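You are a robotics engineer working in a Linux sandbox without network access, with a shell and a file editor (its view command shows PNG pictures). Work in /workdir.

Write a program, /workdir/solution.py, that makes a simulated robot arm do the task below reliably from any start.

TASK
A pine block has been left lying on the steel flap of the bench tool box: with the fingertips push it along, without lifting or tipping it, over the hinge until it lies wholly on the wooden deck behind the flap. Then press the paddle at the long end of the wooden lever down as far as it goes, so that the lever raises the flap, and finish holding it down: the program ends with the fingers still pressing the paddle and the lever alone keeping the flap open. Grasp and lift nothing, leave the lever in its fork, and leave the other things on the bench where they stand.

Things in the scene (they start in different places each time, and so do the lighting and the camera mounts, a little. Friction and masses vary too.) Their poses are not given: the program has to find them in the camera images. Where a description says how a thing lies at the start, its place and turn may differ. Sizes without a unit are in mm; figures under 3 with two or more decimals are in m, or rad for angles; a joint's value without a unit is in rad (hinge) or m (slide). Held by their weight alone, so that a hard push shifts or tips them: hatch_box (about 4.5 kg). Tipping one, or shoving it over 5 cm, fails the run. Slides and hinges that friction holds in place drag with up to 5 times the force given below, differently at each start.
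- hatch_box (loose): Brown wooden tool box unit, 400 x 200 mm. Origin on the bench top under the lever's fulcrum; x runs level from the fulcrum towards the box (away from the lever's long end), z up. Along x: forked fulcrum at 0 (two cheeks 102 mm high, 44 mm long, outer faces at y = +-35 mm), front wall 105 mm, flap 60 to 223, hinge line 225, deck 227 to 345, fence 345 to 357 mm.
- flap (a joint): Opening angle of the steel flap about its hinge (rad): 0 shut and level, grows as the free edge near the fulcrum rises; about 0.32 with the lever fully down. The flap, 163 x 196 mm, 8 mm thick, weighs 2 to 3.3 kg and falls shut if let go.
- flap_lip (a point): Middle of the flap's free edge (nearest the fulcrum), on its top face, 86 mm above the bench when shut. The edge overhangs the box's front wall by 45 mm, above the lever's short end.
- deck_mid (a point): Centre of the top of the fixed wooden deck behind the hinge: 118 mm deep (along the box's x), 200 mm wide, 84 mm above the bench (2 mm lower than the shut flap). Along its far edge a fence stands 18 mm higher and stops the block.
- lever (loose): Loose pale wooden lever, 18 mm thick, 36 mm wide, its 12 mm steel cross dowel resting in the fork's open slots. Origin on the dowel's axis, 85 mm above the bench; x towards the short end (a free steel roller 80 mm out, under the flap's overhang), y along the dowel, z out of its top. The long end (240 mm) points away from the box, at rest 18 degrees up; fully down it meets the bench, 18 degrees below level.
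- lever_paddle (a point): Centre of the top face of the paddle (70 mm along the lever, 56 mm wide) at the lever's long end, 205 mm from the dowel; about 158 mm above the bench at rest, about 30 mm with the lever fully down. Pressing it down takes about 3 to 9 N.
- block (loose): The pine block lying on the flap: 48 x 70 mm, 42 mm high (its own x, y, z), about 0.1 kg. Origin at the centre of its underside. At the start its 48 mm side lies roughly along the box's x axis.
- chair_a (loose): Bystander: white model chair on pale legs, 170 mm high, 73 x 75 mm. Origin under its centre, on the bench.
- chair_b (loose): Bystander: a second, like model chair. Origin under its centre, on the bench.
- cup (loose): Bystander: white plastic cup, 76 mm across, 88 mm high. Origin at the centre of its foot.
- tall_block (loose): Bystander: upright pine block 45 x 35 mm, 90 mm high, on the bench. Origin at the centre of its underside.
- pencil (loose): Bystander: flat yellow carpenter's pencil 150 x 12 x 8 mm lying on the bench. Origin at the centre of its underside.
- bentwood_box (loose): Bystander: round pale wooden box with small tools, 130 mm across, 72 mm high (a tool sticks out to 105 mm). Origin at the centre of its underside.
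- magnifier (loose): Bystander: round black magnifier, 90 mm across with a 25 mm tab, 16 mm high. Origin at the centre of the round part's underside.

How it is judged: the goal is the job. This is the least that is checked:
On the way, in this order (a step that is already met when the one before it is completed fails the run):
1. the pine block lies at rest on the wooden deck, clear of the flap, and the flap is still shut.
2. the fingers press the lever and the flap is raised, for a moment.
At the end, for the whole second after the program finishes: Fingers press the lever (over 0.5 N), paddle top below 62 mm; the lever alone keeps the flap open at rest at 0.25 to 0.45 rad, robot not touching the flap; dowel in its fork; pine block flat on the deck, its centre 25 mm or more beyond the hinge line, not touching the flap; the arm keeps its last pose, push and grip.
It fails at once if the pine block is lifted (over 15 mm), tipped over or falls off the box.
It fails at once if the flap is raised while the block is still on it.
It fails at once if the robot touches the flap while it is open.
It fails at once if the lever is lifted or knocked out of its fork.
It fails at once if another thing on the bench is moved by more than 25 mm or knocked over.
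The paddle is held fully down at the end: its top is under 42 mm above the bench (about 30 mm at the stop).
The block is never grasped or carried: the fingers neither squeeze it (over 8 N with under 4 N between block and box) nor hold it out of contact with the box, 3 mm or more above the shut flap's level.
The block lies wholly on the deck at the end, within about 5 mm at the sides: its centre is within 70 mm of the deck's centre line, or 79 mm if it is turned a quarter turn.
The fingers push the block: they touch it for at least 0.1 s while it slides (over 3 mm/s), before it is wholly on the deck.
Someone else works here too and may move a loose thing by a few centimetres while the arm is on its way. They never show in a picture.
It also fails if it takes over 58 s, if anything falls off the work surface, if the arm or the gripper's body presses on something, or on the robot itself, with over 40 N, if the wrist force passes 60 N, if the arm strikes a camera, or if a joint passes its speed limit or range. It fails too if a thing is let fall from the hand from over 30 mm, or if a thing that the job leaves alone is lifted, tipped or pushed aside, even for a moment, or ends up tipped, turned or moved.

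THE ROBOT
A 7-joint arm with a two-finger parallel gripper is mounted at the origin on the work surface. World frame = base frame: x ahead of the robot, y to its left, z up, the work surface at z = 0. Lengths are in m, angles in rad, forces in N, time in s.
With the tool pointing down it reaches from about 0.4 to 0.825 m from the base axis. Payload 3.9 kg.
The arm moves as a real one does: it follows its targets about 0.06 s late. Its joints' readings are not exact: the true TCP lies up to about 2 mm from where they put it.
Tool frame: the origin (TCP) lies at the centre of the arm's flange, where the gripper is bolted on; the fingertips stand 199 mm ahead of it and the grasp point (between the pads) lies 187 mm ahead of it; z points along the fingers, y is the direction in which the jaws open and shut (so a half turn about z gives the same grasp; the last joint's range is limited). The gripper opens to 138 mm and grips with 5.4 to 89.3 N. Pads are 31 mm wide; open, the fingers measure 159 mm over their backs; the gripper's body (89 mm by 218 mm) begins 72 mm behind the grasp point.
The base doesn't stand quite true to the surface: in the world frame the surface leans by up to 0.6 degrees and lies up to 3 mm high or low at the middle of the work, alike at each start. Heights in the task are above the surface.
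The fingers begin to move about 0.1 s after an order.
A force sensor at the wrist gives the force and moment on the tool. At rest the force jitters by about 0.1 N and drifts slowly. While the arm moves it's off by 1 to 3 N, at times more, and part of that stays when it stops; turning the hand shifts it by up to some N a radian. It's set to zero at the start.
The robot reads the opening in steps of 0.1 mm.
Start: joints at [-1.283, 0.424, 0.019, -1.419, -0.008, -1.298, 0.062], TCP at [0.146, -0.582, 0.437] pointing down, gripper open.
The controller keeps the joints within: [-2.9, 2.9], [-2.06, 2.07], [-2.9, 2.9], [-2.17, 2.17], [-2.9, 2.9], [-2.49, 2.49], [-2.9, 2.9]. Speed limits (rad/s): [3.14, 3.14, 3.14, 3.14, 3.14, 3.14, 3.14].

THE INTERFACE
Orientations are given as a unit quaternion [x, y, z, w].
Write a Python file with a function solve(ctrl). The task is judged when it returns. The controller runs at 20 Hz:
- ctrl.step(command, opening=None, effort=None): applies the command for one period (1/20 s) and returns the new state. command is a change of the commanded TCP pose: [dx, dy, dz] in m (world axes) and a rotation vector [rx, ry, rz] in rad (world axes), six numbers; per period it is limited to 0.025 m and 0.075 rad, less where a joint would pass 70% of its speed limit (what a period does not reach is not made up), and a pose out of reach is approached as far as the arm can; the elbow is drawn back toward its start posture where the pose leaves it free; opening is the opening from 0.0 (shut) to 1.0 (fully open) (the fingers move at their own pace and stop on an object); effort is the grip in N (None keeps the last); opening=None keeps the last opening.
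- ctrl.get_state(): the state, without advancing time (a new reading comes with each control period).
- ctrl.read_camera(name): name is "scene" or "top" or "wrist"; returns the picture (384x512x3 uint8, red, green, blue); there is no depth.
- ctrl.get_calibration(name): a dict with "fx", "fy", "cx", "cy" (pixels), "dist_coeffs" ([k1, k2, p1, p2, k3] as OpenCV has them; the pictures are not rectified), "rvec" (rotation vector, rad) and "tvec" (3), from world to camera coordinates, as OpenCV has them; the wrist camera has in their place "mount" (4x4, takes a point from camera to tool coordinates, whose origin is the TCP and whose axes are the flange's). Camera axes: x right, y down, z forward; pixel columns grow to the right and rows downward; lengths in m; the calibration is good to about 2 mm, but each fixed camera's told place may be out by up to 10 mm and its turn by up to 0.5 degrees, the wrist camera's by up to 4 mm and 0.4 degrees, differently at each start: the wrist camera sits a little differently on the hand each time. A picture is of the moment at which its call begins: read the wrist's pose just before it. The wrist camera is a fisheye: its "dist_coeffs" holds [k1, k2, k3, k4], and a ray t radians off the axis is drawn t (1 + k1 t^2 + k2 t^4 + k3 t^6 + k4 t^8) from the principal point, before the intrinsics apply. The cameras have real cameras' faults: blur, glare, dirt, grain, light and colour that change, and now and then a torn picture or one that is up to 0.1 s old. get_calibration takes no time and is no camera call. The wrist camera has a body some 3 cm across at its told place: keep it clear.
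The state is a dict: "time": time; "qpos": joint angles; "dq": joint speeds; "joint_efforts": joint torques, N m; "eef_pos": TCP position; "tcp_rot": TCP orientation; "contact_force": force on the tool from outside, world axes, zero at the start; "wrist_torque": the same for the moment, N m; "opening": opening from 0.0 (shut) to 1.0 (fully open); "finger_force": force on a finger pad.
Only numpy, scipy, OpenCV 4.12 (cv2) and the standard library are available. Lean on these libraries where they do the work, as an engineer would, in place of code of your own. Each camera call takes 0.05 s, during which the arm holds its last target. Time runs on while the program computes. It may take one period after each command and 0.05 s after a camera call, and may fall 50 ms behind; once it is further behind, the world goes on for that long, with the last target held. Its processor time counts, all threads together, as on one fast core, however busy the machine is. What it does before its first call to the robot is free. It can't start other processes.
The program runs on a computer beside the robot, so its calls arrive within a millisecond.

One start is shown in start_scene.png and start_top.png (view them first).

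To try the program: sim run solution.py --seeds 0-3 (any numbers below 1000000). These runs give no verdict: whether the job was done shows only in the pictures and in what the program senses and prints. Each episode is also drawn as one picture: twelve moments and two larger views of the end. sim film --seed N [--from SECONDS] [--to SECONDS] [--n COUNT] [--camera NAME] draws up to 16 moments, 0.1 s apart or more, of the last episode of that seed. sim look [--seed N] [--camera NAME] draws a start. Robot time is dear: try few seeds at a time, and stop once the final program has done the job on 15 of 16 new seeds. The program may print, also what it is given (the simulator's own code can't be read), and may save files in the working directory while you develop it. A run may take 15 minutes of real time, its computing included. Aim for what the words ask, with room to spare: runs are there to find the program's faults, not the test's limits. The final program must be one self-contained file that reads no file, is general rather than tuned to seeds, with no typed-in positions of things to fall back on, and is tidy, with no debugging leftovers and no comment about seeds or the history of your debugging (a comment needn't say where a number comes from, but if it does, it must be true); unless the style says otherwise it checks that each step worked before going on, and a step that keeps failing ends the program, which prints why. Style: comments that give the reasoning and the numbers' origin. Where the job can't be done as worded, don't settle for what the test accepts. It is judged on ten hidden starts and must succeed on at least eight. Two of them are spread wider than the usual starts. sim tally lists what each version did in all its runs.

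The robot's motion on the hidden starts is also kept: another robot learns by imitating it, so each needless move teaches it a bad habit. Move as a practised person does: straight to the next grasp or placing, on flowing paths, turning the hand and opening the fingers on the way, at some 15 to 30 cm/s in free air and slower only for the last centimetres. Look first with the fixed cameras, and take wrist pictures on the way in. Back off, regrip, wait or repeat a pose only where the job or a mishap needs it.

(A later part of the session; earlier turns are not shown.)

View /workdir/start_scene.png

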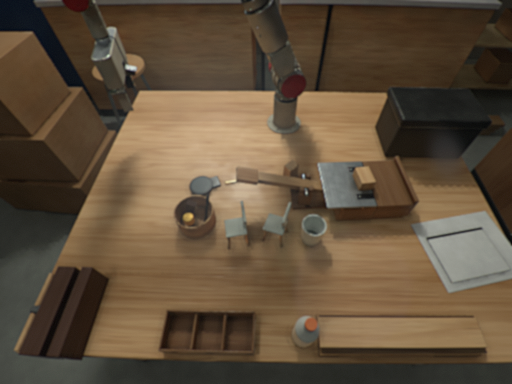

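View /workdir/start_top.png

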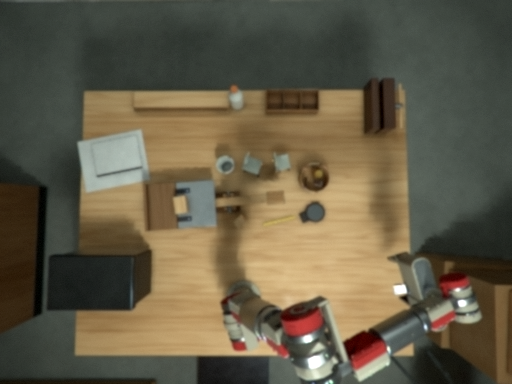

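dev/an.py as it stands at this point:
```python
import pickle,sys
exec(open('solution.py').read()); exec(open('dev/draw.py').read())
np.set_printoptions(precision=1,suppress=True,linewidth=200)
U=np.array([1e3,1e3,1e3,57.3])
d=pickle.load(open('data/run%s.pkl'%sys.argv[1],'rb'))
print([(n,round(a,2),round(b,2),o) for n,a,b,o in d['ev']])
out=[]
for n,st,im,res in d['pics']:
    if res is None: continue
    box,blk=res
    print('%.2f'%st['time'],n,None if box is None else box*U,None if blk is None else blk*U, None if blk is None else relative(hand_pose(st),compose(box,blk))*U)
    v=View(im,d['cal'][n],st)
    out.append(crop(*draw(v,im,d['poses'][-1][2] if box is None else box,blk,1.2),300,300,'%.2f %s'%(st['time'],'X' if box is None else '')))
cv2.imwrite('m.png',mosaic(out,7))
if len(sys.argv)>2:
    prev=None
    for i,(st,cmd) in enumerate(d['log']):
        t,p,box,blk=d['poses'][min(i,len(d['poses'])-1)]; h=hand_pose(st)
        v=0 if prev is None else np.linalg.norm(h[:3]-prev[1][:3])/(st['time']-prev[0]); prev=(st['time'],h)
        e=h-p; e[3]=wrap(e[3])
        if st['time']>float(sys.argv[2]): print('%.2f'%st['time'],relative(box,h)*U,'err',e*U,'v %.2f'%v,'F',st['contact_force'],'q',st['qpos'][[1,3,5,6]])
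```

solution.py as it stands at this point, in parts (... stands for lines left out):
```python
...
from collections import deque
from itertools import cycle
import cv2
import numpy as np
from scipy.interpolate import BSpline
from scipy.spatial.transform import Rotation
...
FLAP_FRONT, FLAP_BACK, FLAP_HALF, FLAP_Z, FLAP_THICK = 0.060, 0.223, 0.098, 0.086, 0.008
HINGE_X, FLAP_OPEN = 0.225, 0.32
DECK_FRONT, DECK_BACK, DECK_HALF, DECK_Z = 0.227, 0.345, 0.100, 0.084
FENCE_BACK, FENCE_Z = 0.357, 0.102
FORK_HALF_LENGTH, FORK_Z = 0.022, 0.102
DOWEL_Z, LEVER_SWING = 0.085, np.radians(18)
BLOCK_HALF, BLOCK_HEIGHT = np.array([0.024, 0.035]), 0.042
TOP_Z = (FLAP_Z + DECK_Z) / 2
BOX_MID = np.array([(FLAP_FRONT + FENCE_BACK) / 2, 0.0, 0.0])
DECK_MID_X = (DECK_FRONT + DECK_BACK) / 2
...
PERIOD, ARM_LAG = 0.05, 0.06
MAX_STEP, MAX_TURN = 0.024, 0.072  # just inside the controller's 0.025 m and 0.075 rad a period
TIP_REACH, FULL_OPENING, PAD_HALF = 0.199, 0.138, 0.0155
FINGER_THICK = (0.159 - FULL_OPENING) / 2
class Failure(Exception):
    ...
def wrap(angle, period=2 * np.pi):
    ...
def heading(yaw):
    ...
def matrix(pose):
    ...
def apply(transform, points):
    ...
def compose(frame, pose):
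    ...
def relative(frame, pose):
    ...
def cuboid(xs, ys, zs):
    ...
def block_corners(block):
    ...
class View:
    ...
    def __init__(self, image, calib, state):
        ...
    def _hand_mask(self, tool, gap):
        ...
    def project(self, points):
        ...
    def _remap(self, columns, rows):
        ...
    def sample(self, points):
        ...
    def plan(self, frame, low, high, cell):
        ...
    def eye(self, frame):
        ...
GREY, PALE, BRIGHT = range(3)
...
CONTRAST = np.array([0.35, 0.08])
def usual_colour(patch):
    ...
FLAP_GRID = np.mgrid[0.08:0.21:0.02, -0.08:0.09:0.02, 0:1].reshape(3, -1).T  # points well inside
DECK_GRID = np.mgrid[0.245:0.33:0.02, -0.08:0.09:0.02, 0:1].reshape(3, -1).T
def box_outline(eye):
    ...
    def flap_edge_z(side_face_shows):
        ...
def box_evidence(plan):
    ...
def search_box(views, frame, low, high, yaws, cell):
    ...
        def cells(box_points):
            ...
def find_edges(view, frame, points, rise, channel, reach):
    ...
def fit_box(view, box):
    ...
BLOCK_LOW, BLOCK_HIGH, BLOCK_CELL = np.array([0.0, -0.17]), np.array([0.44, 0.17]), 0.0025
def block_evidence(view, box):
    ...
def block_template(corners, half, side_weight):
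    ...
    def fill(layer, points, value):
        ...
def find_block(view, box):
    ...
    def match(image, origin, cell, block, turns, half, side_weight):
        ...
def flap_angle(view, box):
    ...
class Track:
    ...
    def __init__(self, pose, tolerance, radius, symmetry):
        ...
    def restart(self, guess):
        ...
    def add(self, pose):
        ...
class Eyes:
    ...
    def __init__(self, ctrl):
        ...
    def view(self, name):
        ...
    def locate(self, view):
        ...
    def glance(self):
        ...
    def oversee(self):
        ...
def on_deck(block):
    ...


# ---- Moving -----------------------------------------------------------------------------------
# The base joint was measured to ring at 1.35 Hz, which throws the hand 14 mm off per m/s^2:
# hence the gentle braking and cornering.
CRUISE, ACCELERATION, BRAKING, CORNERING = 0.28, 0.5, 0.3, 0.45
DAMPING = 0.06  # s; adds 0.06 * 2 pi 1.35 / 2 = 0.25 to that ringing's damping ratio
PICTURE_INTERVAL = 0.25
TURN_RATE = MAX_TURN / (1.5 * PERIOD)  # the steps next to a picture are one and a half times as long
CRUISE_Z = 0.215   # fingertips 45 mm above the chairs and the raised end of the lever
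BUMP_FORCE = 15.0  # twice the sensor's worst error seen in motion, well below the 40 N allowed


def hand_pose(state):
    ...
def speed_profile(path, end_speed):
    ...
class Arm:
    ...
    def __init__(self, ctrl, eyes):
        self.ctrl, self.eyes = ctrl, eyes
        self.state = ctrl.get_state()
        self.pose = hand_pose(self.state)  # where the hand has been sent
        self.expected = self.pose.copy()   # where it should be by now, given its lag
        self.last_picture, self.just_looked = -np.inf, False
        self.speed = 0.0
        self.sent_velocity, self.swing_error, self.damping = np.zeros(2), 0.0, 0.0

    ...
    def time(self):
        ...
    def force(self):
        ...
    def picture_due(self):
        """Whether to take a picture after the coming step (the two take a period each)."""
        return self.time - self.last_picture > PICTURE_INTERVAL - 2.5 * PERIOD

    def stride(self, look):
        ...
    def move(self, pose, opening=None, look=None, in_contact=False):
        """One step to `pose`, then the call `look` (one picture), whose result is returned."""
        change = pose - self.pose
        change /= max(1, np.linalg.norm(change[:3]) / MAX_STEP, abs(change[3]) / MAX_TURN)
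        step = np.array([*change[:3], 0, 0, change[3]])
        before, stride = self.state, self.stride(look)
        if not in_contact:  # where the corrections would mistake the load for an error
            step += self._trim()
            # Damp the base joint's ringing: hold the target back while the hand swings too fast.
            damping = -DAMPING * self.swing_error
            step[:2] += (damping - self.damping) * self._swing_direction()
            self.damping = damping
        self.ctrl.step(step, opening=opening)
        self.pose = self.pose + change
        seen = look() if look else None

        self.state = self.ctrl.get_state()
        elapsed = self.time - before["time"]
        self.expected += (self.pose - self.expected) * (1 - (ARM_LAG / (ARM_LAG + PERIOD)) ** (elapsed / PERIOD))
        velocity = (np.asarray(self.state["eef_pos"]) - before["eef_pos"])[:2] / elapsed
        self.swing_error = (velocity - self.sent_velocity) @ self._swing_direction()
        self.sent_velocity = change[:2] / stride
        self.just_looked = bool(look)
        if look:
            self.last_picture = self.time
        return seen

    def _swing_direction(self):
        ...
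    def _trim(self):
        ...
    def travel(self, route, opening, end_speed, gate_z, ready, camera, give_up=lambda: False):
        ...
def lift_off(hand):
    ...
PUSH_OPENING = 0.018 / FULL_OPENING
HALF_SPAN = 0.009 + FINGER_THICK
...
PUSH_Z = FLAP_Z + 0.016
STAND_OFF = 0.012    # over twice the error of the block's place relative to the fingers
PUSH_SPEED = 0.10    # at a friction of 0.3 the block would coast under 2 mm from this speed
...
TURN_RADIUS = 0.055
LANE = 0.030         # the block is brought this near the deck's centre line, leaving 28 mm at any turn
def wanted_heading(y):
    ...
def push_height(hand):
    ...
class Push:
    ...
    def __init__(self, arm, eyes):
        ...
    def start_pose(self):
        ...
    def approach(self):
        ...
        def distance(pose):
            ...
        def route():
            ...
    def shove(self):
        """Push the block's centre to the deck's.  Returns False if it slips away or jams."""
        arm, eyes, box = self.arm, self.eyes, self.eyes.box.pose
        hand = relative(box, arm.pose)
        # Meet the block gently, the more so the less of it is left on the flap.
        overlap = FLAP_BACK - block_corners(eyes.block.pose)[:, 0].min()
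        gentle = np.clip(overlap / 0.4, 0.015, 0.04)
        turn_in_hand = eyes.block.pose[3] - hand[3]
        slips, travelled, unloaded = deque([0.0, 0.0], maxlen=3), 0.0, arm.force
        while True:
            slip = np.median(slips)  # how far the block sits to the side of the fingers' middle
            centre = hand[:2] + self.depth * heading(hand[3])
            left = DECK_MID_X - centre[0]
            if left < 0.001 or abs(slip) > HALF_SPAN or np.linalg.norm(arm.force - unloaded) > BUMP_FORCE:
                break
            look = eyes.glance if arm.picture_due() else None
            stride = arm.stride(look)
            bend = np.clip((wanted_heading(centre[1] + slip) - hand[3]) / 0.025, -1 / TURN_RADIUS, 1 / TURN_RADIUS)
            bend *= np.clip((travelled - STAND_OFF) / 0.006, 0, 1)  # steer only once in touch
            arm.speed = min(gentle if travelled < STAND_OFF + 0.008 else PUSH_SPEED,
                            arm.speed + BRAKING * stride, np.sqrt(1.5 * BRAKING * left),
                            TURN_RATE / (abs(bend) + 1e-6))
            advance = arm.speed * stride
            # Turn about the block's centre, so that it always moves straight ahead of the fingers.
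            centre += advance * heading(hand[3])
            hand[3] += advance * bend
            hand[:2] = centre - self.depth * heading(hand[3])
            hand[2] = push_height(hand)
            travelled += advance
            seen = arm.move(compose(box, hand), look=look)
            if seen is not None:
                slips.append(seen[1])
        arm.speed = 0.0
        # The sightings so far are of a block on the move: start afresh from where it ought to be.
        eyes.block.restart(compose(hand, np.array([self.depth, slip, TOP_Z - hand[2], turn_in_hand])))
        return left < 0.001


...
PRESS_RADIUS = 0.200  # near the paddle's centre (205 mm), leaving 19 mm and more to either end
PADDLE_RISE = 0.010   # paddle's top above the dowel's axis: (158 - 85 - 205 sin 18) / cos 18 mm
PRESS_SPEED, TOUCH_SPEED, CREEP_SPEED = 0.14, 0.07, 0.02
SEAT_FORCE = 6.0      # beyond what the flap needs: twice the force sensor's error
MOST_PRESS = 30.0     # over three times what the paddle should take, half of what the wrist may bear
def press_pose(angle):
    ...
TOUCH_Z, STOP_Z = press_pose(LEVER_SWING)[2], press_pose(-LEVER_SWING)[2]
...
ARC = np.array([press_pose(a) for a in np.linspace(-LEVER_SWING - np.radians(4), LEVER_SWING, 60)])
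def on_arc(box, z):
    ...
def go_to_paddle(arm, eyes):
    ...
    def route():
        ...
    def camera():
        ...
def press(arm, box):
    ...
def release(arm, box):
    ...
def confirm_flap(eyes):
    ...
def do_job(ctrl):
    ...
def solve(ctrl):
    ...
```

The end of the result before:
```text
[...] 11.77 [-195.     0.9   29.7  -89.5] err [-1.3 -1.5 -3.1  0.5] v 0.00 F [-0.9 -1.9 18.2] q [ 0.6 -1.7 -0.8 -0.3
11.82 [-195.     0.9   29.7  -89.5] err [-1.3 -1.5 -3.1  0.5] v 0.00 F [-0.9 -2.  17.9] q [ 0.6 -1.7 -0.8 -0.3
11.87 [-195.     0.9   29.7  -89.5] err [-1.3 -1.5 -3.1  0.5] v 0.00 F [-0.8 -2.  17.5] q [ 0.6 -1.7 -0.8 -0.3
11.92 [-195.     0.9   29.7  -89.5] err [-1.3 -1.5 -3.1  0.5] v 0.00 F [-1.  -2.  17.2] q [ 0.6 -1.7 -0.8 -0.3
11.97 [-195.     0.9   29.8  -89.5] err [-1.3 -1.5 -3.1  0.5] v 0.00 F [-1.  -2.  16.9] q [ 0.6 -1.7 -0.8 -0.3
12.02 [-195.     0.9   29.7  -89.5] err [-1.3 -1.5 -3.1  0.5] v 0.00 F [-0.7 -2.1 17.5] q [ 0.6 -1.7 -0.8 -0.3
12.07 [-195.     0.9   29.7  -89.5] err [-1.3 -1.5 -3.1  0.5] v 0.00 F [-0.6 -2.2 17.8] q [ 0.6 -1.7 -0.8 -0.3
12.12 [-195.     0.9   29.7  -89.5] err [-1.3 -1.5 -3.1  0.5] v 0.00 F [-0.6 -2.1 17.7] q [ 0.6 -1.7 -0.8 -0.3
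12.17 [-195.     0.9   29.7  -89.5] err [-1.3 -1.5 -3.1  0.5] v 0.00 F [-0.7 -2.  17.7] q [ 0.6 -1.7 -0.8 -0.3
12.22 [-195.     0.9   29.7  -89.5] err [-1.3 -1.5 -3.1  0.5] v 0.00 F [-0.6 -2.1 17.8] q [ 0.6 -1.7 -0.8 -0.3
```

```bash
cd /workdir; cat > dev/pat.py <<'E'
import numpy as np
from scipy.spatial.transform import Rotation as R
def solve(ctrl):
    st=ctrl.get_state(); b=np.arctan2(-.582,.146); r=.6; sign=1
    def go(db):
        nonlocal b
        p=r*np.array([np.cos(b+db)-np.cos(b),np.sin(b+db)-np.sin(b)]); b+=db
        return ctrl.step([*p,0,0,0,db])
    for v,modes in ((.24,((4,.5),(4,0))),(-.24,((6,.5),(6,0))),(.1,((4,.5),(4,0),(0,0)))):
        for i in range(12): go(v*(i+1)/12*.05/r)
        for n,mk in modes:
            out=[];k=0;jl=False;t0=ctrl.get_state()['time'];p=ctrl.get_state()['eef_pos']
            while ctrl.get_state()['time']-t0<1.8:
                k+=1; look=n and k%n==0
                s=go(v*.05*(1+mk*look+mk*jl)/r); out.append(np.linalg.norm(s['eef_pos']-p)/.05); p=s['eef_pos']
                if look:
                    ctrl.read_camera('wrist'); s=ctrl.get_state(); out.append(np.linalg.norm(s['eef_pos']-p)/.05); p=s['eef_pos']
                jl=bool(look)
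            print(v,n,mk,' '.join('%d'%round(o*100) for o in out))
        for i in range(12): go(v*(11-i)/12*.05/r)
    for i in range(20): go(0) if i>14 else ctrl.step([0,0,0,0,0,0])
    u=np.array([np.cos(b),np.sin(b)])
    print('bearing',b)
    for i in range(36):
        s=ctrl.step([*(-u*.008),0,0,0,0])
        if i%3==2 and i>15: print('%.3f'%(.6-.008*(i+1)),'%.3f'%np.hypot(*s['eef_pos'][:2]),s['eef_pos'][2].round(3),s['qpos'].round(2),np.degrees(np.arccos(-R.from_quat(s['tcp_rot']).as_matrix()[2,2])).round(1))
E
sim run dev/pat.py --seeds 5
```

```text
seed 5: ran (20.5 s)
  peaks (forces smoothed over 0.04 s; joint_speed as a share of its limit): {'wrist_N': 4.53, 'joint_speed': 0.17}
  printed:
    0.24 4 0.5 24 25 25 25 27 27 26 25 25 25 22 15 16 18 24 29 29 27 27 27 26 22 22 22 23 23 23 24 24 25 25 25 24 25 25 24 21
    0.24 4 0 21 21 22 22 23 22 18 17 17 18 18 16 16 17 22 23 22 21 22 22 21 17 16 17 18 18 16 17 18 23 24 22 20 20 21 20 17
    -0.24 6 0.5 27 26 25 25 24 24 29 29 26 24 22 20 20 20 19 19 23 27 27 27 28 28 25 24 24 24 24 24 23 20 20 20 23 26 30 29 24
    -0.24 6 0 23 23 23 23 24 24 24 20 12 11 13 24 29 28 25 17 12 13 18 28 28 26 17 13 14 19 27 28 25 16 13 15 21 28 28 25
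    0.1 4 0.5 10 11 10 10 12 12 12 12 11 11 6 2 3 5 12 14 14 14 13 13 11 6 6 7 7 7 9 13 14 14 13 13 12 9 9 7
    0.1 4 0 5 5 6 8 12 12 12 11 11 10 3 0 1 3 8 11 14 14 13 13 11 2 2 3 5 8 8 10 12 12 11 11 9 8 8 4 1
    0.1 0 0 1 3 6 10 15 17 19 18 17 11 4 5 5 5 6 8 11 13 14 13 13 13 13 10 7 7 8 8 8 9 9 10 10 10 11 11
    bearing -0.39500925640679035
    0.456 0.468 0.438 [-0.35  0.17  0.02 -1.77 -0.   -1.21  0.07] 0.2
    0.432 0.444 0.438 [-0.34  0.13  0.01 -1.82 -0.   -1.2   0.07] 0.1
    0.408 0.420 0.439 [-0.32  0.08  0.   -1.87 -0.   -1.19  0.08] 0.1
    0.384 0.395 0.439 [-0.31  0.04 -0.01 -1.92  0.   -1.19  0.08] 0.1
    0.360 0.371 0.439 [-0.29 -0.01 -0.02 -1.97  0.   -1.19  0.09] 0.1
    0.336 0.348 0.44 [-0.28 -0.06 -0.02 -2.01  0.   -1.19  0.1 ] 0.2
    0.312 0.323 0.44 [-0.26 -0.11 -0.03 -2.05  0.   -1.19  0.11] 0.3
seed 5 drawn, picture: /workdir/pics/film_38_5.png
1 run
```

```bash
cd /workdir; python3 - <<'E'
s=open('dev/p2.py').read()
def sub(a,b,new):
    global s
    i=s.index(a); j=s.index(b,i) if b else len(s); s=s[:i]+new+s[j:]
def rep(a,b):
    global s
    assert a in s,a; s=s.replace(a,b)
sub("        before, stride = self.state","    def _trim",'''        if not in_contact:  # where the trim would mistake the load for an error
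            step += self._trim()
        self.ctrl.step(step, opening=opening)
        self.pose = self.pose + change
        seen = look() if look else None
        before, self.state = self.time, self.ctrl.get_state()
        periods = (self.time - before) / PERIOD
        self.expected += (self.pose - self.expected) * (1 - (ARM_LAG / (ARM_LAG + PERIOD)) ** periods)
        self.just_looked = bool(look)
        if look:
            self.last_picture = self.time
        return seen

''')
rep("        self.sent_velocity, self.swing_error, self.damping = np.zeros(2), 0.0, 0.0\n","")
sub("DAMPING =","PICTURE_INTERVAL","")
rep('''            # Turn about the block's centre, so that it always moves straight ahead of the fingers.
            centre += advance * heading(hand[3])
''','''            # Turn about the block's centre, so that it moves straight ahead of the fingers; if it
            # has slid to one side, edge over after it, by an angle well inside the friction cone.
            centre += advance * heading(hand[3] + np.clip(slip / 0.06, -0.15, 0.15))
''')
open('dev/p2.py','w').write(s)
E
cat dev/p1.py dev/p2.py > solution.py
cat > dev/inj1.py <<'E'

# fault injection: things "moved" after the first look; first push cut short; first press declared failed
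_I=Eyes.__init__
def _init(self,ctrl):
    _I(self,ctrl); self.box.pose=self.box.pose+[.03,-.03,0,.12]; self.block.pose=self.block.pose+[.03,.025,0,.5]
Eyes.__init__=_init
_S=Push.shove; _n=[0,0]
def _shove(self):
    global DECK_MID_X
    _n[0]+=1; k=DECK_MID_X
    if _n[0]==1: DECK_MID_X=.235
    o=_S(self); DECK_MID_X=k; return o
Push.shove=_shove
_P=press
def press(a,b):
    _n[1]+=1; return _P(a,b) and _n[1]>1
E
cat solution.py dev/inj1.py dev/rec.py > dev/run.py; sim run dev/run.py --seeds 10 | tee run.log; mv $(grep -o '/workdir/data/r_.*pkl' run.log) data/run1010.pkl; python3 dev/an.py 1010 2 > o.txt; head -1 o.txt; grep err o.txt | awk 'NR%4==0' | cut -c1-100; sim film --seed 10 --from 3 --n 16
```

```text
seed 10: ran (20.12 s, 0.17 s of it while the program computed)
  peaks (forces smoothed over 0.04 s; joint_speed as a share of its limit): {'wrist_N': 17.38, 'joint_speed': 0.36}
  printed:
    trying again: the block is not wholly on the deck, or the way to the paddle is blocked
    trying again: the paddle's stop was not felt at its proper height
    done: the block is on the deck and the paddle is held down at its stop
    /workdir/data/r_1799218746245686040.pkl
seed 10 drawn, picture: /workdir/pics/film_39_10.png
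1 run
[('approach', 0.27, 4.27, True), ('shove', 4.27, 5.77, np.True_), ('go_to_paddle', 5.77, 6.47, False), ('approach', 6.47, 8.27, True), ('shove', 8.27, 9.32, np.True_), ('go_to_paddle', 9.32, 11.97, True), ('press', 11.97, 13.42, False), ('go_to_paddle', 14.77, 16.27, True), ('press', 16.27, 17.82, True)]
2.17 [-247.2  106.5  234.8  -73.5] err [-10.  -13.4   1.4  -3.5] v 0.22 F [ 0.3 -0.9 -1.5] q [ 0.3 -
2.37 [-203.5   85.4  233.5  -62.4] err [-11.8 -19.3   1.5  -4.7] v 0.25 F [ 0.2 -1.9 -1.6] q [ 0.3 -
2.62 [-175.7    9.1  231.1  -41.3] err [ -9.2 -19.7   1.9  -4.4] v 0.25 F [ 1.5 -1.7 -1.3] q [ 0.3 -
2.87 [-117.4   10.1  226.4  -30.5] err [ -3.1 -25.3   2.9  -3.1] v 0.24 F [ 1.  -1.3 -0.1] q [ 0.3 -
3.12 [-46.8  26.4 217.  -22.3] err [ -1.2 -20.4   6.3  -2.2] v 0.28 F [-0.2 -1.4 -0.3] q [ 0.2 -1.8 
3.37 [ 16.8  47.6 191.1 -16.4] err [ -0.7 -19.2  11.1  -1.5] v 0.30 F [ 1.5 -3.2 -2.7] q [ 0.2 -1.8 
3.62 [ 62.4  60.8 163.8 -15.7] err [-1.7  2.4 11.1  1.7] v 0.14 F [-2.9 -0.9  1.4] q [ 0.2 -1.9 -1. 
3.87 [ 64.2  57.8 144.9 -22.1] err [-1.3 -9.  13.2  0.3] v 0.10 F [ 0.  -1.7  2.4] q [ 0.3 -1.9 -1. 
4.12 [ 78.7  55.1 115.1 -25.2] err [-2.2 -6.6  7.9  0.1] v 0.10 F [ 1.1 -0.6 -1.1] q [ 0.3 -1.9 -0.9
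4.37 [ 89.1  56.5 100.1 -26. ] err [-7.3 -3.5 -1.7  0.1] v 0.04 F [-0.1 -0.3 -2.4] q [ 0.3 -1.9 -0.9
4.62 [ 93.8  46.  100.7 -26.9] err [-2.4 -8.6 -0.7 -0.7] v 0.05 F [ 0.7 -1.1 -1.5] q [ 0.4 -1.9 -0.9
4.87 [103.7  40.3 100.4 -20.8] err [-9.7 -5.9 -0.6 -4.5] v 0.08 F [-0.8 -0.6 -1.1] q [ 0.4 -1.9 -0.9
5.12 [120.8  20.6 100.5  -8.4] err [ -4.8 -11.5  -0.5  -2.8] v 0.13 F [-0.  -1.5 -1.8] q [ 0.4 -1.8 
5.37 [146.6  14.7 100.9  -3.2] err [ -2.8 -10.9  -0.1  -1.2] v 0.16 F [ 1.1 -0.6 -1.9] q [ 0.4 -1.8 
5.62 [180.4  15.8 101.4  -0.3] err [-2.9  2.2  0.3  0.6] v 0.13 F [-0.1  0.7 -1. ] q [ 0.5 -1.7 -1. 
5.87 [186.   13.  101.8  -0.6] err [ 0.4  6.7 -3.3  0.3] v 0.06 F [ 0.8  0.8 -1.6] q [ 0.5 -1.7 -1. 
6.12 [160.5  12.8 121.5  -2. ] err [ -1.4  -3.2 -15.1  -0.2] v 0.20 F [ 0.6 -2.5 -4.7] q [ 0.4 -1.7 
6.37 [147.   10.6 157.7  -4.3] err [ 0.  -6.  -3.6 -0.1] v 0.11 F [-0.  -0.9 -0.8] q [ 0.4 -1.7 -1.1
6.62 [148.9  12.5 165.1  -4.4] err [ 0.8  4.  -5.4  0.1] v 0.04 F [ 0.7 -0.2 -3. ] q [ 0.4 -1.7 -1.1
6.87 [144.7  15.  193.9  -3.2] err [ 0.  10.3 -8.2  0.9] v 0.19 F [ 0.6 -0.7 -0.9] q [ 0.3 -1.6 -1.2
7.12 [128.9  10.9 217.9  -3.8] err [-0.5 -8.1 -2.7 -1.2] v 0.09 F [ 0.9 -1.2 -1.3] q [ 0.3 -1.6 -1.2
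7.37 [139.3  10.4 221.9  -1.4] err [-1.  -5.8  9.8 -0.9] v 0.07 F [-1.7 -1.3  0.5] q [ 0.3 -1.6 -1.2
7.62 [161.3  11.9 189.2   1. ] err [ 0.8 10.2 18.9  1.1] v 0.21 F [-2.6 -1.6  3.1] q [ 0.4 -1.6 -1.1
7.87 [163.4   9.2 140.2   0. ] err [ 1.8  0.7 12.2  0.1] v 0.17 F [ 0.6 -0.5 -0.3] q [ 0.4 -1.7 -1. 
8.12 [171.2  11.  109.4  -0.1] err [-0.6 -2.5  4.1 -0.1] v 0.12 F [ 0.2 -0.1 -1.7] q [ 0.5 -1.7 -1. 
8.37 [180.7  13.8  99.6   0.4] err [-3.4 -1.1 -2.1  0.3] v 0.04 F [ 0.5 -1.6 -0.7] q [ 0.5 -1.7 -1. 
8.62 [180.5  11.2  99.7  -0.6] err [ -2.6 -11.4  -1.9  -0.7] v 0.06 F [ 0.6 -1.4 -0.7] q [ 0.5 -1.7 
8.87 [197.9  10.8 100.9  -0.1] err [-2.4 -7.3 -0.6 -0.2] v 0.06 F [ 0.1 -0.8 -2. ] q [ 0.5 -1.7 -1. 
9.12 [220.4   8.6 101.2  -0.2] err [-1.5 -7.3 -0.3 -0.2] v 0.12 F [ 0.9 -0.7 -1.1] q [ 0.5 -1.6 -1. 
9.37 [238.9  10.1 101.4   0.4] err [-0.5  6.4 -1.9  0.4] v 0.02 F [ 1.3  1.3 -2.1] q [ 0.5 -1.6 -1. 
9.62 [221.7  10.  113.3  -0.3] err [ -1.    3.8 -14.9   0.2] v 0.16 F [ 0.7  0.2 -4. ] q [ 0.5 -1.6 
9.87 [199.7   9.4 162.2  -3.6] err [  0.2   8.  -13.8   2.4] v 0.25 F [-0.6  1.6 -1.5] q [ 0.4 -1.6 
10.12 [161.8   8.3 198.9 -13.8] err [ 1.2 14.5 -7.1  4.1] v 0.21 F [-0.7  2.6 -0.7] q [ 0.4 -1.6 -1.
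10.37 [104.8  -0.2 217.8 -28.1] err [ 8.1 10.9  1.   3.6] v 0.23 F [ 2.3 -0.6 -0.8] q [ 0.4 -1.6 -1.
10.62 [ 55.4   2.9 220.5 -40.7] err [ 5.9 20.1  1.6  4.6] v 0.20 F [ 0.7  2.1 -1.8] q [ 0.3 -1.6 -1.
10.87 [ -8.    2.1 220.1 -54.8] err [ 5.1 17.5  1.3  4.1] v 0.21 F [-1.  -0.  -2.2] q [ 0.3 -1.6 -1.
11.12 [-68.5   3.3 220.8 -68. ] err [ 3.5 22.1  2.2  4.8] v 0.24 F [ 1.   1.6 -0.4] q [ 0.3 -1.6 -1.
11.37 [-134.     4.9  215.2  -81.1] err [-0.1 13.4  2.9  2.8] v 0.21 F [-0.4 -1.   0. ] q [ 0.4 -1.6
11.62 [-172.1    5.2  200.2  -87.6] err [0.9 8.  6.9 1.6] v 0.16 F [ 0.4 -1.  -0.4] q [ 0.4 -1.6 -1.
11.87 [-191.8    2.2  173.1  -90.1] err [ 0.4 -1.3  6.3  0.3] v 0.13 F [-0.4 -1.7 -1.2] q [ 0.4 -1.6
12.12 [-182.8   -1.4  155.6  -89.3] err [2.4 4.9 1.8 0.7] v 0.12 F [ 0.6 -0.4 -2.2] q [ 0.5 -1.6 -1.
12.32 [-185.3   -2.   141.9  -89.1] err [3.6 7.5 4.8 0.9] v 0.10 F [ 0.3 -1.5  4.7] q [ 0.5 -1.6 -1.
12.52 [-191.7   -2.   117.5  -89.2] err [3.4 6.3 6.7 0.8] v 0.14 F [ 0.3 -0.5  5.2] q [ 0.5 -1.7 -1.
12.72 [-195.2   -2.1   89.2  -89.1] err [3.  4.5 6.4 0.9] v 0.14 F [ 0.9 -0.   5.1] q [ 0.5 -1.7 -0.
12.92 [-193.8   -1.9   61.2  -89.1] err [2.7 3.8 5.7 0.9] v 0.14 F [1.4 0.2 4.8] q [ 0.6 -1.7 -0.9 -
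13.12 [-190.1   -1.2   39.7  -89.2] err [2.  4.3 1.5 0.8] v 0.08 F [2.1 1.5 3.6] q [ 0.6 -1.7 -0.8 -
13.32 [-189.6   -0.6   34.5  -89.4] err [ 1.5  4.3 -1.4  0.6] v 0.00 F [ 1.7  2.1 15.2] q [ 0.6 -1.7
13.52 [-189.6   -0.6   34.5  -89.5] err [ 1.8  5.9 -8.3  0.5] v 0.00 F [ 2.8  3.6 12.9] q [ 0.6 -1.7
13.72 [-195.9    6.2   51.2  -89.7] err [ -5.5   4.3 -11.6   0.4] v 0.13 F [-0.1 -0.4  2.9] q [ 0.6 
13.92 [-199.     3.4   76.8  -89.2] err [-3.1  1.9 -6.1  0.8] v 0.12 F [-0.7 -0.3  4.2] q [ 0.5 -1.7
14.12 [-198.8    0.4   98.4  -89.6] err [-0.3  0.7 -4.4  0.4] v 0.10 F [-0.7 -0.1  4.1] q [ 0.5 -1.7
14.32 [-196.    -0.5  118.4  -89.8] err [ 0.6  0.5 -4.5  0.2] v 0.10 F [-0.9  1.1  4.3] q [ 0.5 -1.7
14.52 [-191.3   -0.7  137.9  -89.9] err [ 0.7  0.3 -5.   0.1] v 0.10 F [-0.6  2.1  3.4] q [ 0.5 -1.6
14.72 [-185.8   -1.1  157.3  -89.9] err [ 1.4  1.  -5.5  0.1] v 0.10 F [ 0.6  0.2 -1.8] q [ 0.4 -1.6
14.97 [-188.2    2.1  173.5  -90.1] err [ 6.2 -2.4 -4.5 -0.1] v 0.08 F [ 0.2 -0.5 -4.1] q [ 0.4 -1.6
15.22 [-185.7   18.6  200.3  -90. ] err [-0.9  1.7 -8.6  0.1] v 0.08 F [-0.2  0.1 -4.6] q [ 0.4 -1.6
15.47 [-185.7   12.8  221.3  -89.9] err [-1.4  1.7 -1.1  0.1] v 0.05 F [ 0.1 -0.1 -3. ] q [ 0.3 -1.6
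15.72 [-185.1    2.3  221.6  -89.9] err [-1.8  2.4  1.7  0.1] v 0.03 F [-3.7  1.2  1. ] q [ 0.4 -1.5
15.97 [-188.    -5.1  206.   -90. ] err [ 4.9 -1.8 11.1  0. ] v 0.13 F [ 0.3 -0.8  2. ] q [ 0.4 -1.6
16.22 [-188.3   -1.1  172.5  -90. ] err [ 0.7 -1.3  6.2 -0. ] v 0.08 F [ 1.2 -1.3  1.7] q [ 0.4 -1.6
16.42 [-187.5   -1.1  156.6  -90. ] err [1.2 0.4 2.8 0. ] v 0.08 F [ 0.2 -0.6 -1.9] q [ 0.4 -1.6 -1.
16.62 [-192.1   -1.1  142.4  -90. ] err [1.3 1.  5.3 0. ] v 0.09 F [-0.1 -0.4  5.6] q [ 0.4 -1.7 -1.
16.82 [-198.3   -1.2  118.1  -90. ] err [ 1.2 -0.   7.2 -0. ] v 0.14 F [ 0.4 -0.1  5.2] q [ 0.5 -1.7
17.02 [-201.5   -0.5   89.7  -90.1] err [ 0.3 -1.3  6.8 -0.1] v 0.14 F [ 0.3 -0.5  4.8] q [ 0.5 -1.7
17.22 [-200.3    0.8   61.5  -90.3] err [-1.2 -2.1  6.  -0.3] v 0.14 F [0.4 0.2 4.3] q [ 0.5 -1.7 -0
17.42 [-196.4    1.3   39.8  -90.3] err [-1.6 -1.4  1.6 -0.3] v 0.08 F [ 0.2 -1.   3.4] q [ 0.6 -1.8
17.62 [-194.6    1.3   33.   -90.3] err [-1.6 -1.   0.2 -0.3] v 0.00 F [-1.2 -0.3  9.4] q [ 0.6 -1.8
17.82 [-194.6    1.3   32.9  -90.3] err [-1.4 -0.2 -2.9 -0.3] v 0.00 F [-1.6 -0.3 13.1] q [ 0.6 -1.8
18.22 [-194.6    1.4   32.9  -90.3] err [-1.4 -0.2 -3.  -0.3] v 0.00 F [-0.8 -0.3 13.5] q [ 0.6 -1.8
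18.42 [-194.6    1.3   32.8  -90.3] err [-1.4 -0.2 -3.  -0.3] v 0.00 F [-1.5 -0.2 14.7] q [ 0.6 -1.8
18.62 [-194.6    1.3   32.8  -90.3] err [-1.4 -0.2 -3.  -0.3] v 0.00 F [-1.6 -0.2 15.1] q [ 0.6 -1.8
18.82 [-194.6    1.3   32.8  -90.3] err [-1.4 -0.2 -3.  -0.3] v 0.00 F [-1.8 -0.  15.9] q [ 0.6 -1.8
picture: /workdir/pics/part_0_10.png
```

View /workdir/pics/part_0_10.png

```bash
cd /workdir; grep -E "wrist|scene|top" o.txt | cut -c1-80
```

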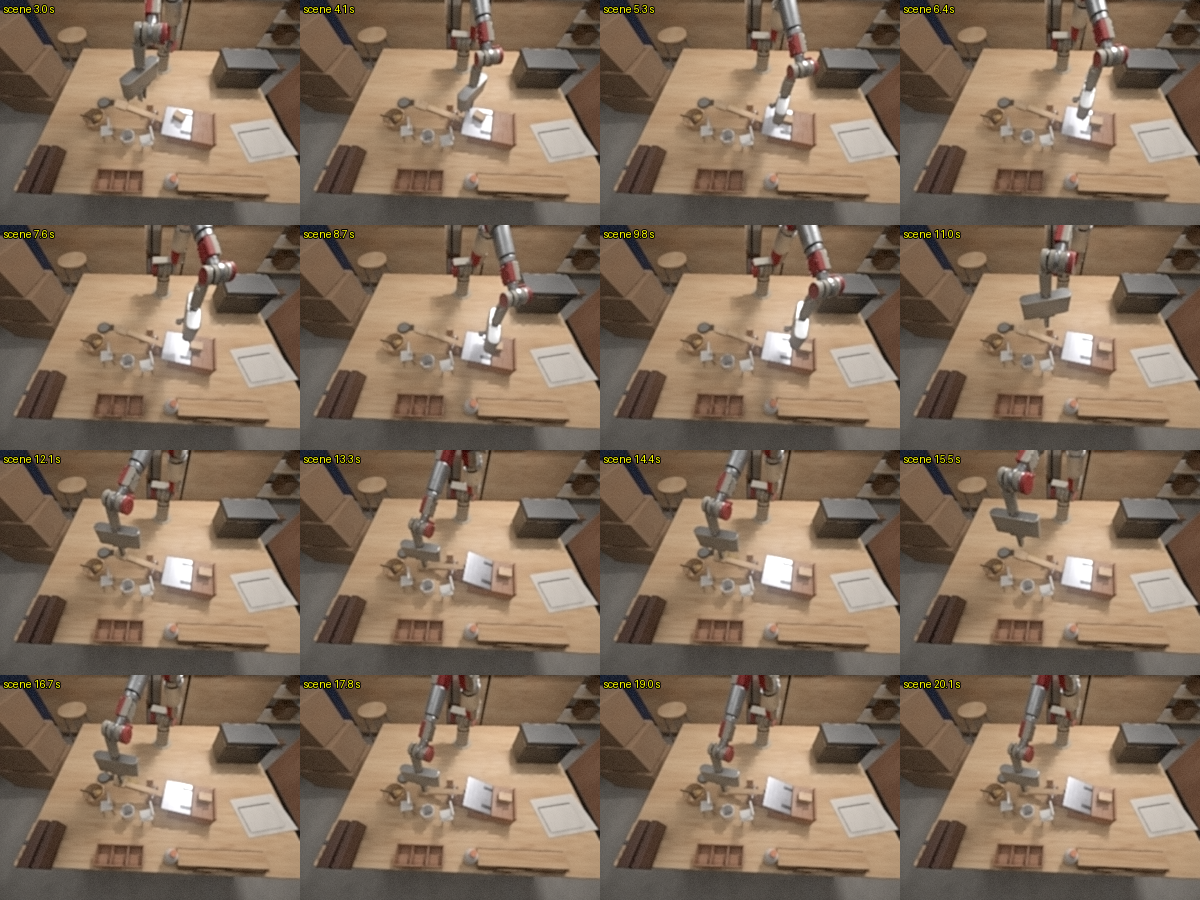

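```text
2.37 wrist [541.8 -54.    0.   78.8] [144.5  24.7  85.   63. ] [ 216.5  313.1 -1
2.62 wrist [540.7 -56.    0.   78.9] [145.4  24.1  85.   63. ] [ 230.2  222.9 -1
2.87 wrist [537.2 -49.8   0.   79.8] [144.5  25.1  85.   66. ] [ 217.2  153.1 -1
3.12 wrist [538.6 -60.2   2.2  78.7] [144.1  24.4  85.   63. ] [ 174.1   67.9 -1
3.37 wrist [538.3 -60.7   2.   78.6] [145.5  23.8  85.   63. ] [ 129.8   13.1 -1
3.62 wrist [537.6 -61.6   0.9  78.4] [145.6  23.9  85.   63. ] [ 89.2 -13.2 -79.
3.87 wrist [537.1 -61.3   1.   78.2] [145.   24.3  85.   63. ] [ 87.5  -0.6 -59.
4.12 wrist [536.7 -57.   -5.4  77.5] [144.3  25.   85.   63. ] [ 76.3   2.2 -36.
4.37 wrist [537.3 -61.1   1.5  78.4] [145.5  24.2  85.   63. ] [ 64.5  -3.9 -14.
4.62 wrist [537.3 -60.7   1.9  78.3] [144.3  24.1  85.   66. ] [ 54.9   3.3 -15.
4.87 wrist [538.1 -60.8   1.9  78.7] [149.4  22.1  85.   66. ] [ 49.2  -0.9 -15.
5.12 wrist [538.  -60.9   1.9  78.5] [168.   15.7  85.   84. ] [ 47.3   2.1 -15.
5.37 wrist [537.7 -60.4   1.8  78.5] [195.4  12.   85.  -93. ] [ 49.2   0.2 -16.
5.62 wrist [537.4 -60.7   1.8  78.5] [228.2  13.   85.  -90. ] [ 47.8  -2.1 -16.
5.87 wrist [537.3 -61.2   1.4  78.5] [239.3  10.5  85.  -90. ] [ 52.8  -1.9 -17.
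6.12 wrist [537.4 -61.    1.8  78.4] [240.  10.  85. -90.] [ 79.6  -0.2 -36.4 -8
6.37 wrist [537.3 -60.8   1.9  78.4] [239.6   9.6  85.  -90. ] [ 92.5   6.  -72.
6.62 wrist [537.4 -60.9   1.8  78.5] [239.9  10.   85.  -90. ] [ 90.8   4.8 -80.
6.87 wrist [537.1 -60.9   1.7  78.4] [239.5  10.9  85.  -90. ] [  94.8    1.3 -1
7.12 wrist [537.4 -61.2   1.8  78.5] [239.9  10.4  85.  -90. ] [ 110.5    6.8 -1
7.37 wrist [537.6 -60.7   1.6  78.6] [239.1  10.9  85.  -90. ] [ 100.     3.1 -1
7.62 wrist [537.6 -60.9   1.1  78.6] [239.7  11.4  85.  -90. ] [  78.4   -1.8 -1
7.87 wrist [537.3 -61.    1.2  78.4] [240.1  10.4  85.  -90. ] [ 76.6   1.  -55.
8.12 wrist [537.6 -60.8   1.6  78.5] [240.   10.2  85.  -90. ] [ 68.8  -0.7 -24.
8.37 wrist [537.3 -61.1   1.6  78.5] [238.5  10.8  85.  -90. ] [ 57.7  -3.4 -14.
8.62 wrist [540.2 -59.3   2.9  78.3] [238.1  10.6  85.  -90. ] [ 59.7  -3.2 -13.
8.87 wrist [537.3 -60.6   1.7  78.5] [246.  12.  85. -90.] [ 48.    1.5 -15.9 -8
9.12 wrist [537.  -60.3   1.7  78.5] [268.4   9.6  85.  -90. ] [ 47.9   1.5 -16.
9.37 wrist [536.8 -59.8   1.6  78.4] [285.9  10.3  85.  -90. ] [ 47.4  -0.6 -16.
9.62 wrist [536.8 -60.6   1.3  78.5] [290.3  11.8  85.  -90. ] [ 68.3   2.1 -28.
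9.87 wrist [536.5 -60.5   1.4  78.4] [288.   11.6  85.  -87. ] [ 87.9   8.1 -77.
10.12 wrist [536.5 -60.3   1.4  78.4] [286.5  12.1  85.  -90. ] [ 120.4   33.5 -
10.37 wrist [536.6 -60.2   2.3  78.3] [286.7  11.5  85.  -90. ] [ 155.5   95.4 -
10.62 wrist [536.9 -60.    3.1  78.2] [287.4  12.2  85.  -90. ] [ 170.5  157.9 -
10.87 wrist [538.  -60.3   4.3  78.2] [285.4  10.7  85.  -90. ] [ 163.   244.2 -
11.12 scene [543.6 -49.4   3.1  79.4] [288.9  10.4  85.  -90. ] [ 130.4  345.4 -
11.37 wrist [541.9 -66.    3.1  77. ] None None
11.62 wrist [542.3 -57.1   3.1  78.6] None None
11.87 wrist [542.5 -56.9   3.1  78.6] None None
14.82 top [542.3 -61.5   3.1  78.7] [289.6  16.1  85.  -90. ] [-16.8 473.3 -81.5
15.07 wrist [542.5 -57.1   3.1  78.6] None None
15.32 wrist [542.5 -57.2   3.1  78.6] None None
15.57 wrist [542.4 -57.    3.1  78.6] None None
15.82 wrist [542.8 -56.8   3.1  78.7] None None
16.07 wrist [542.2 -56.9   3.1  78.6] None None
```

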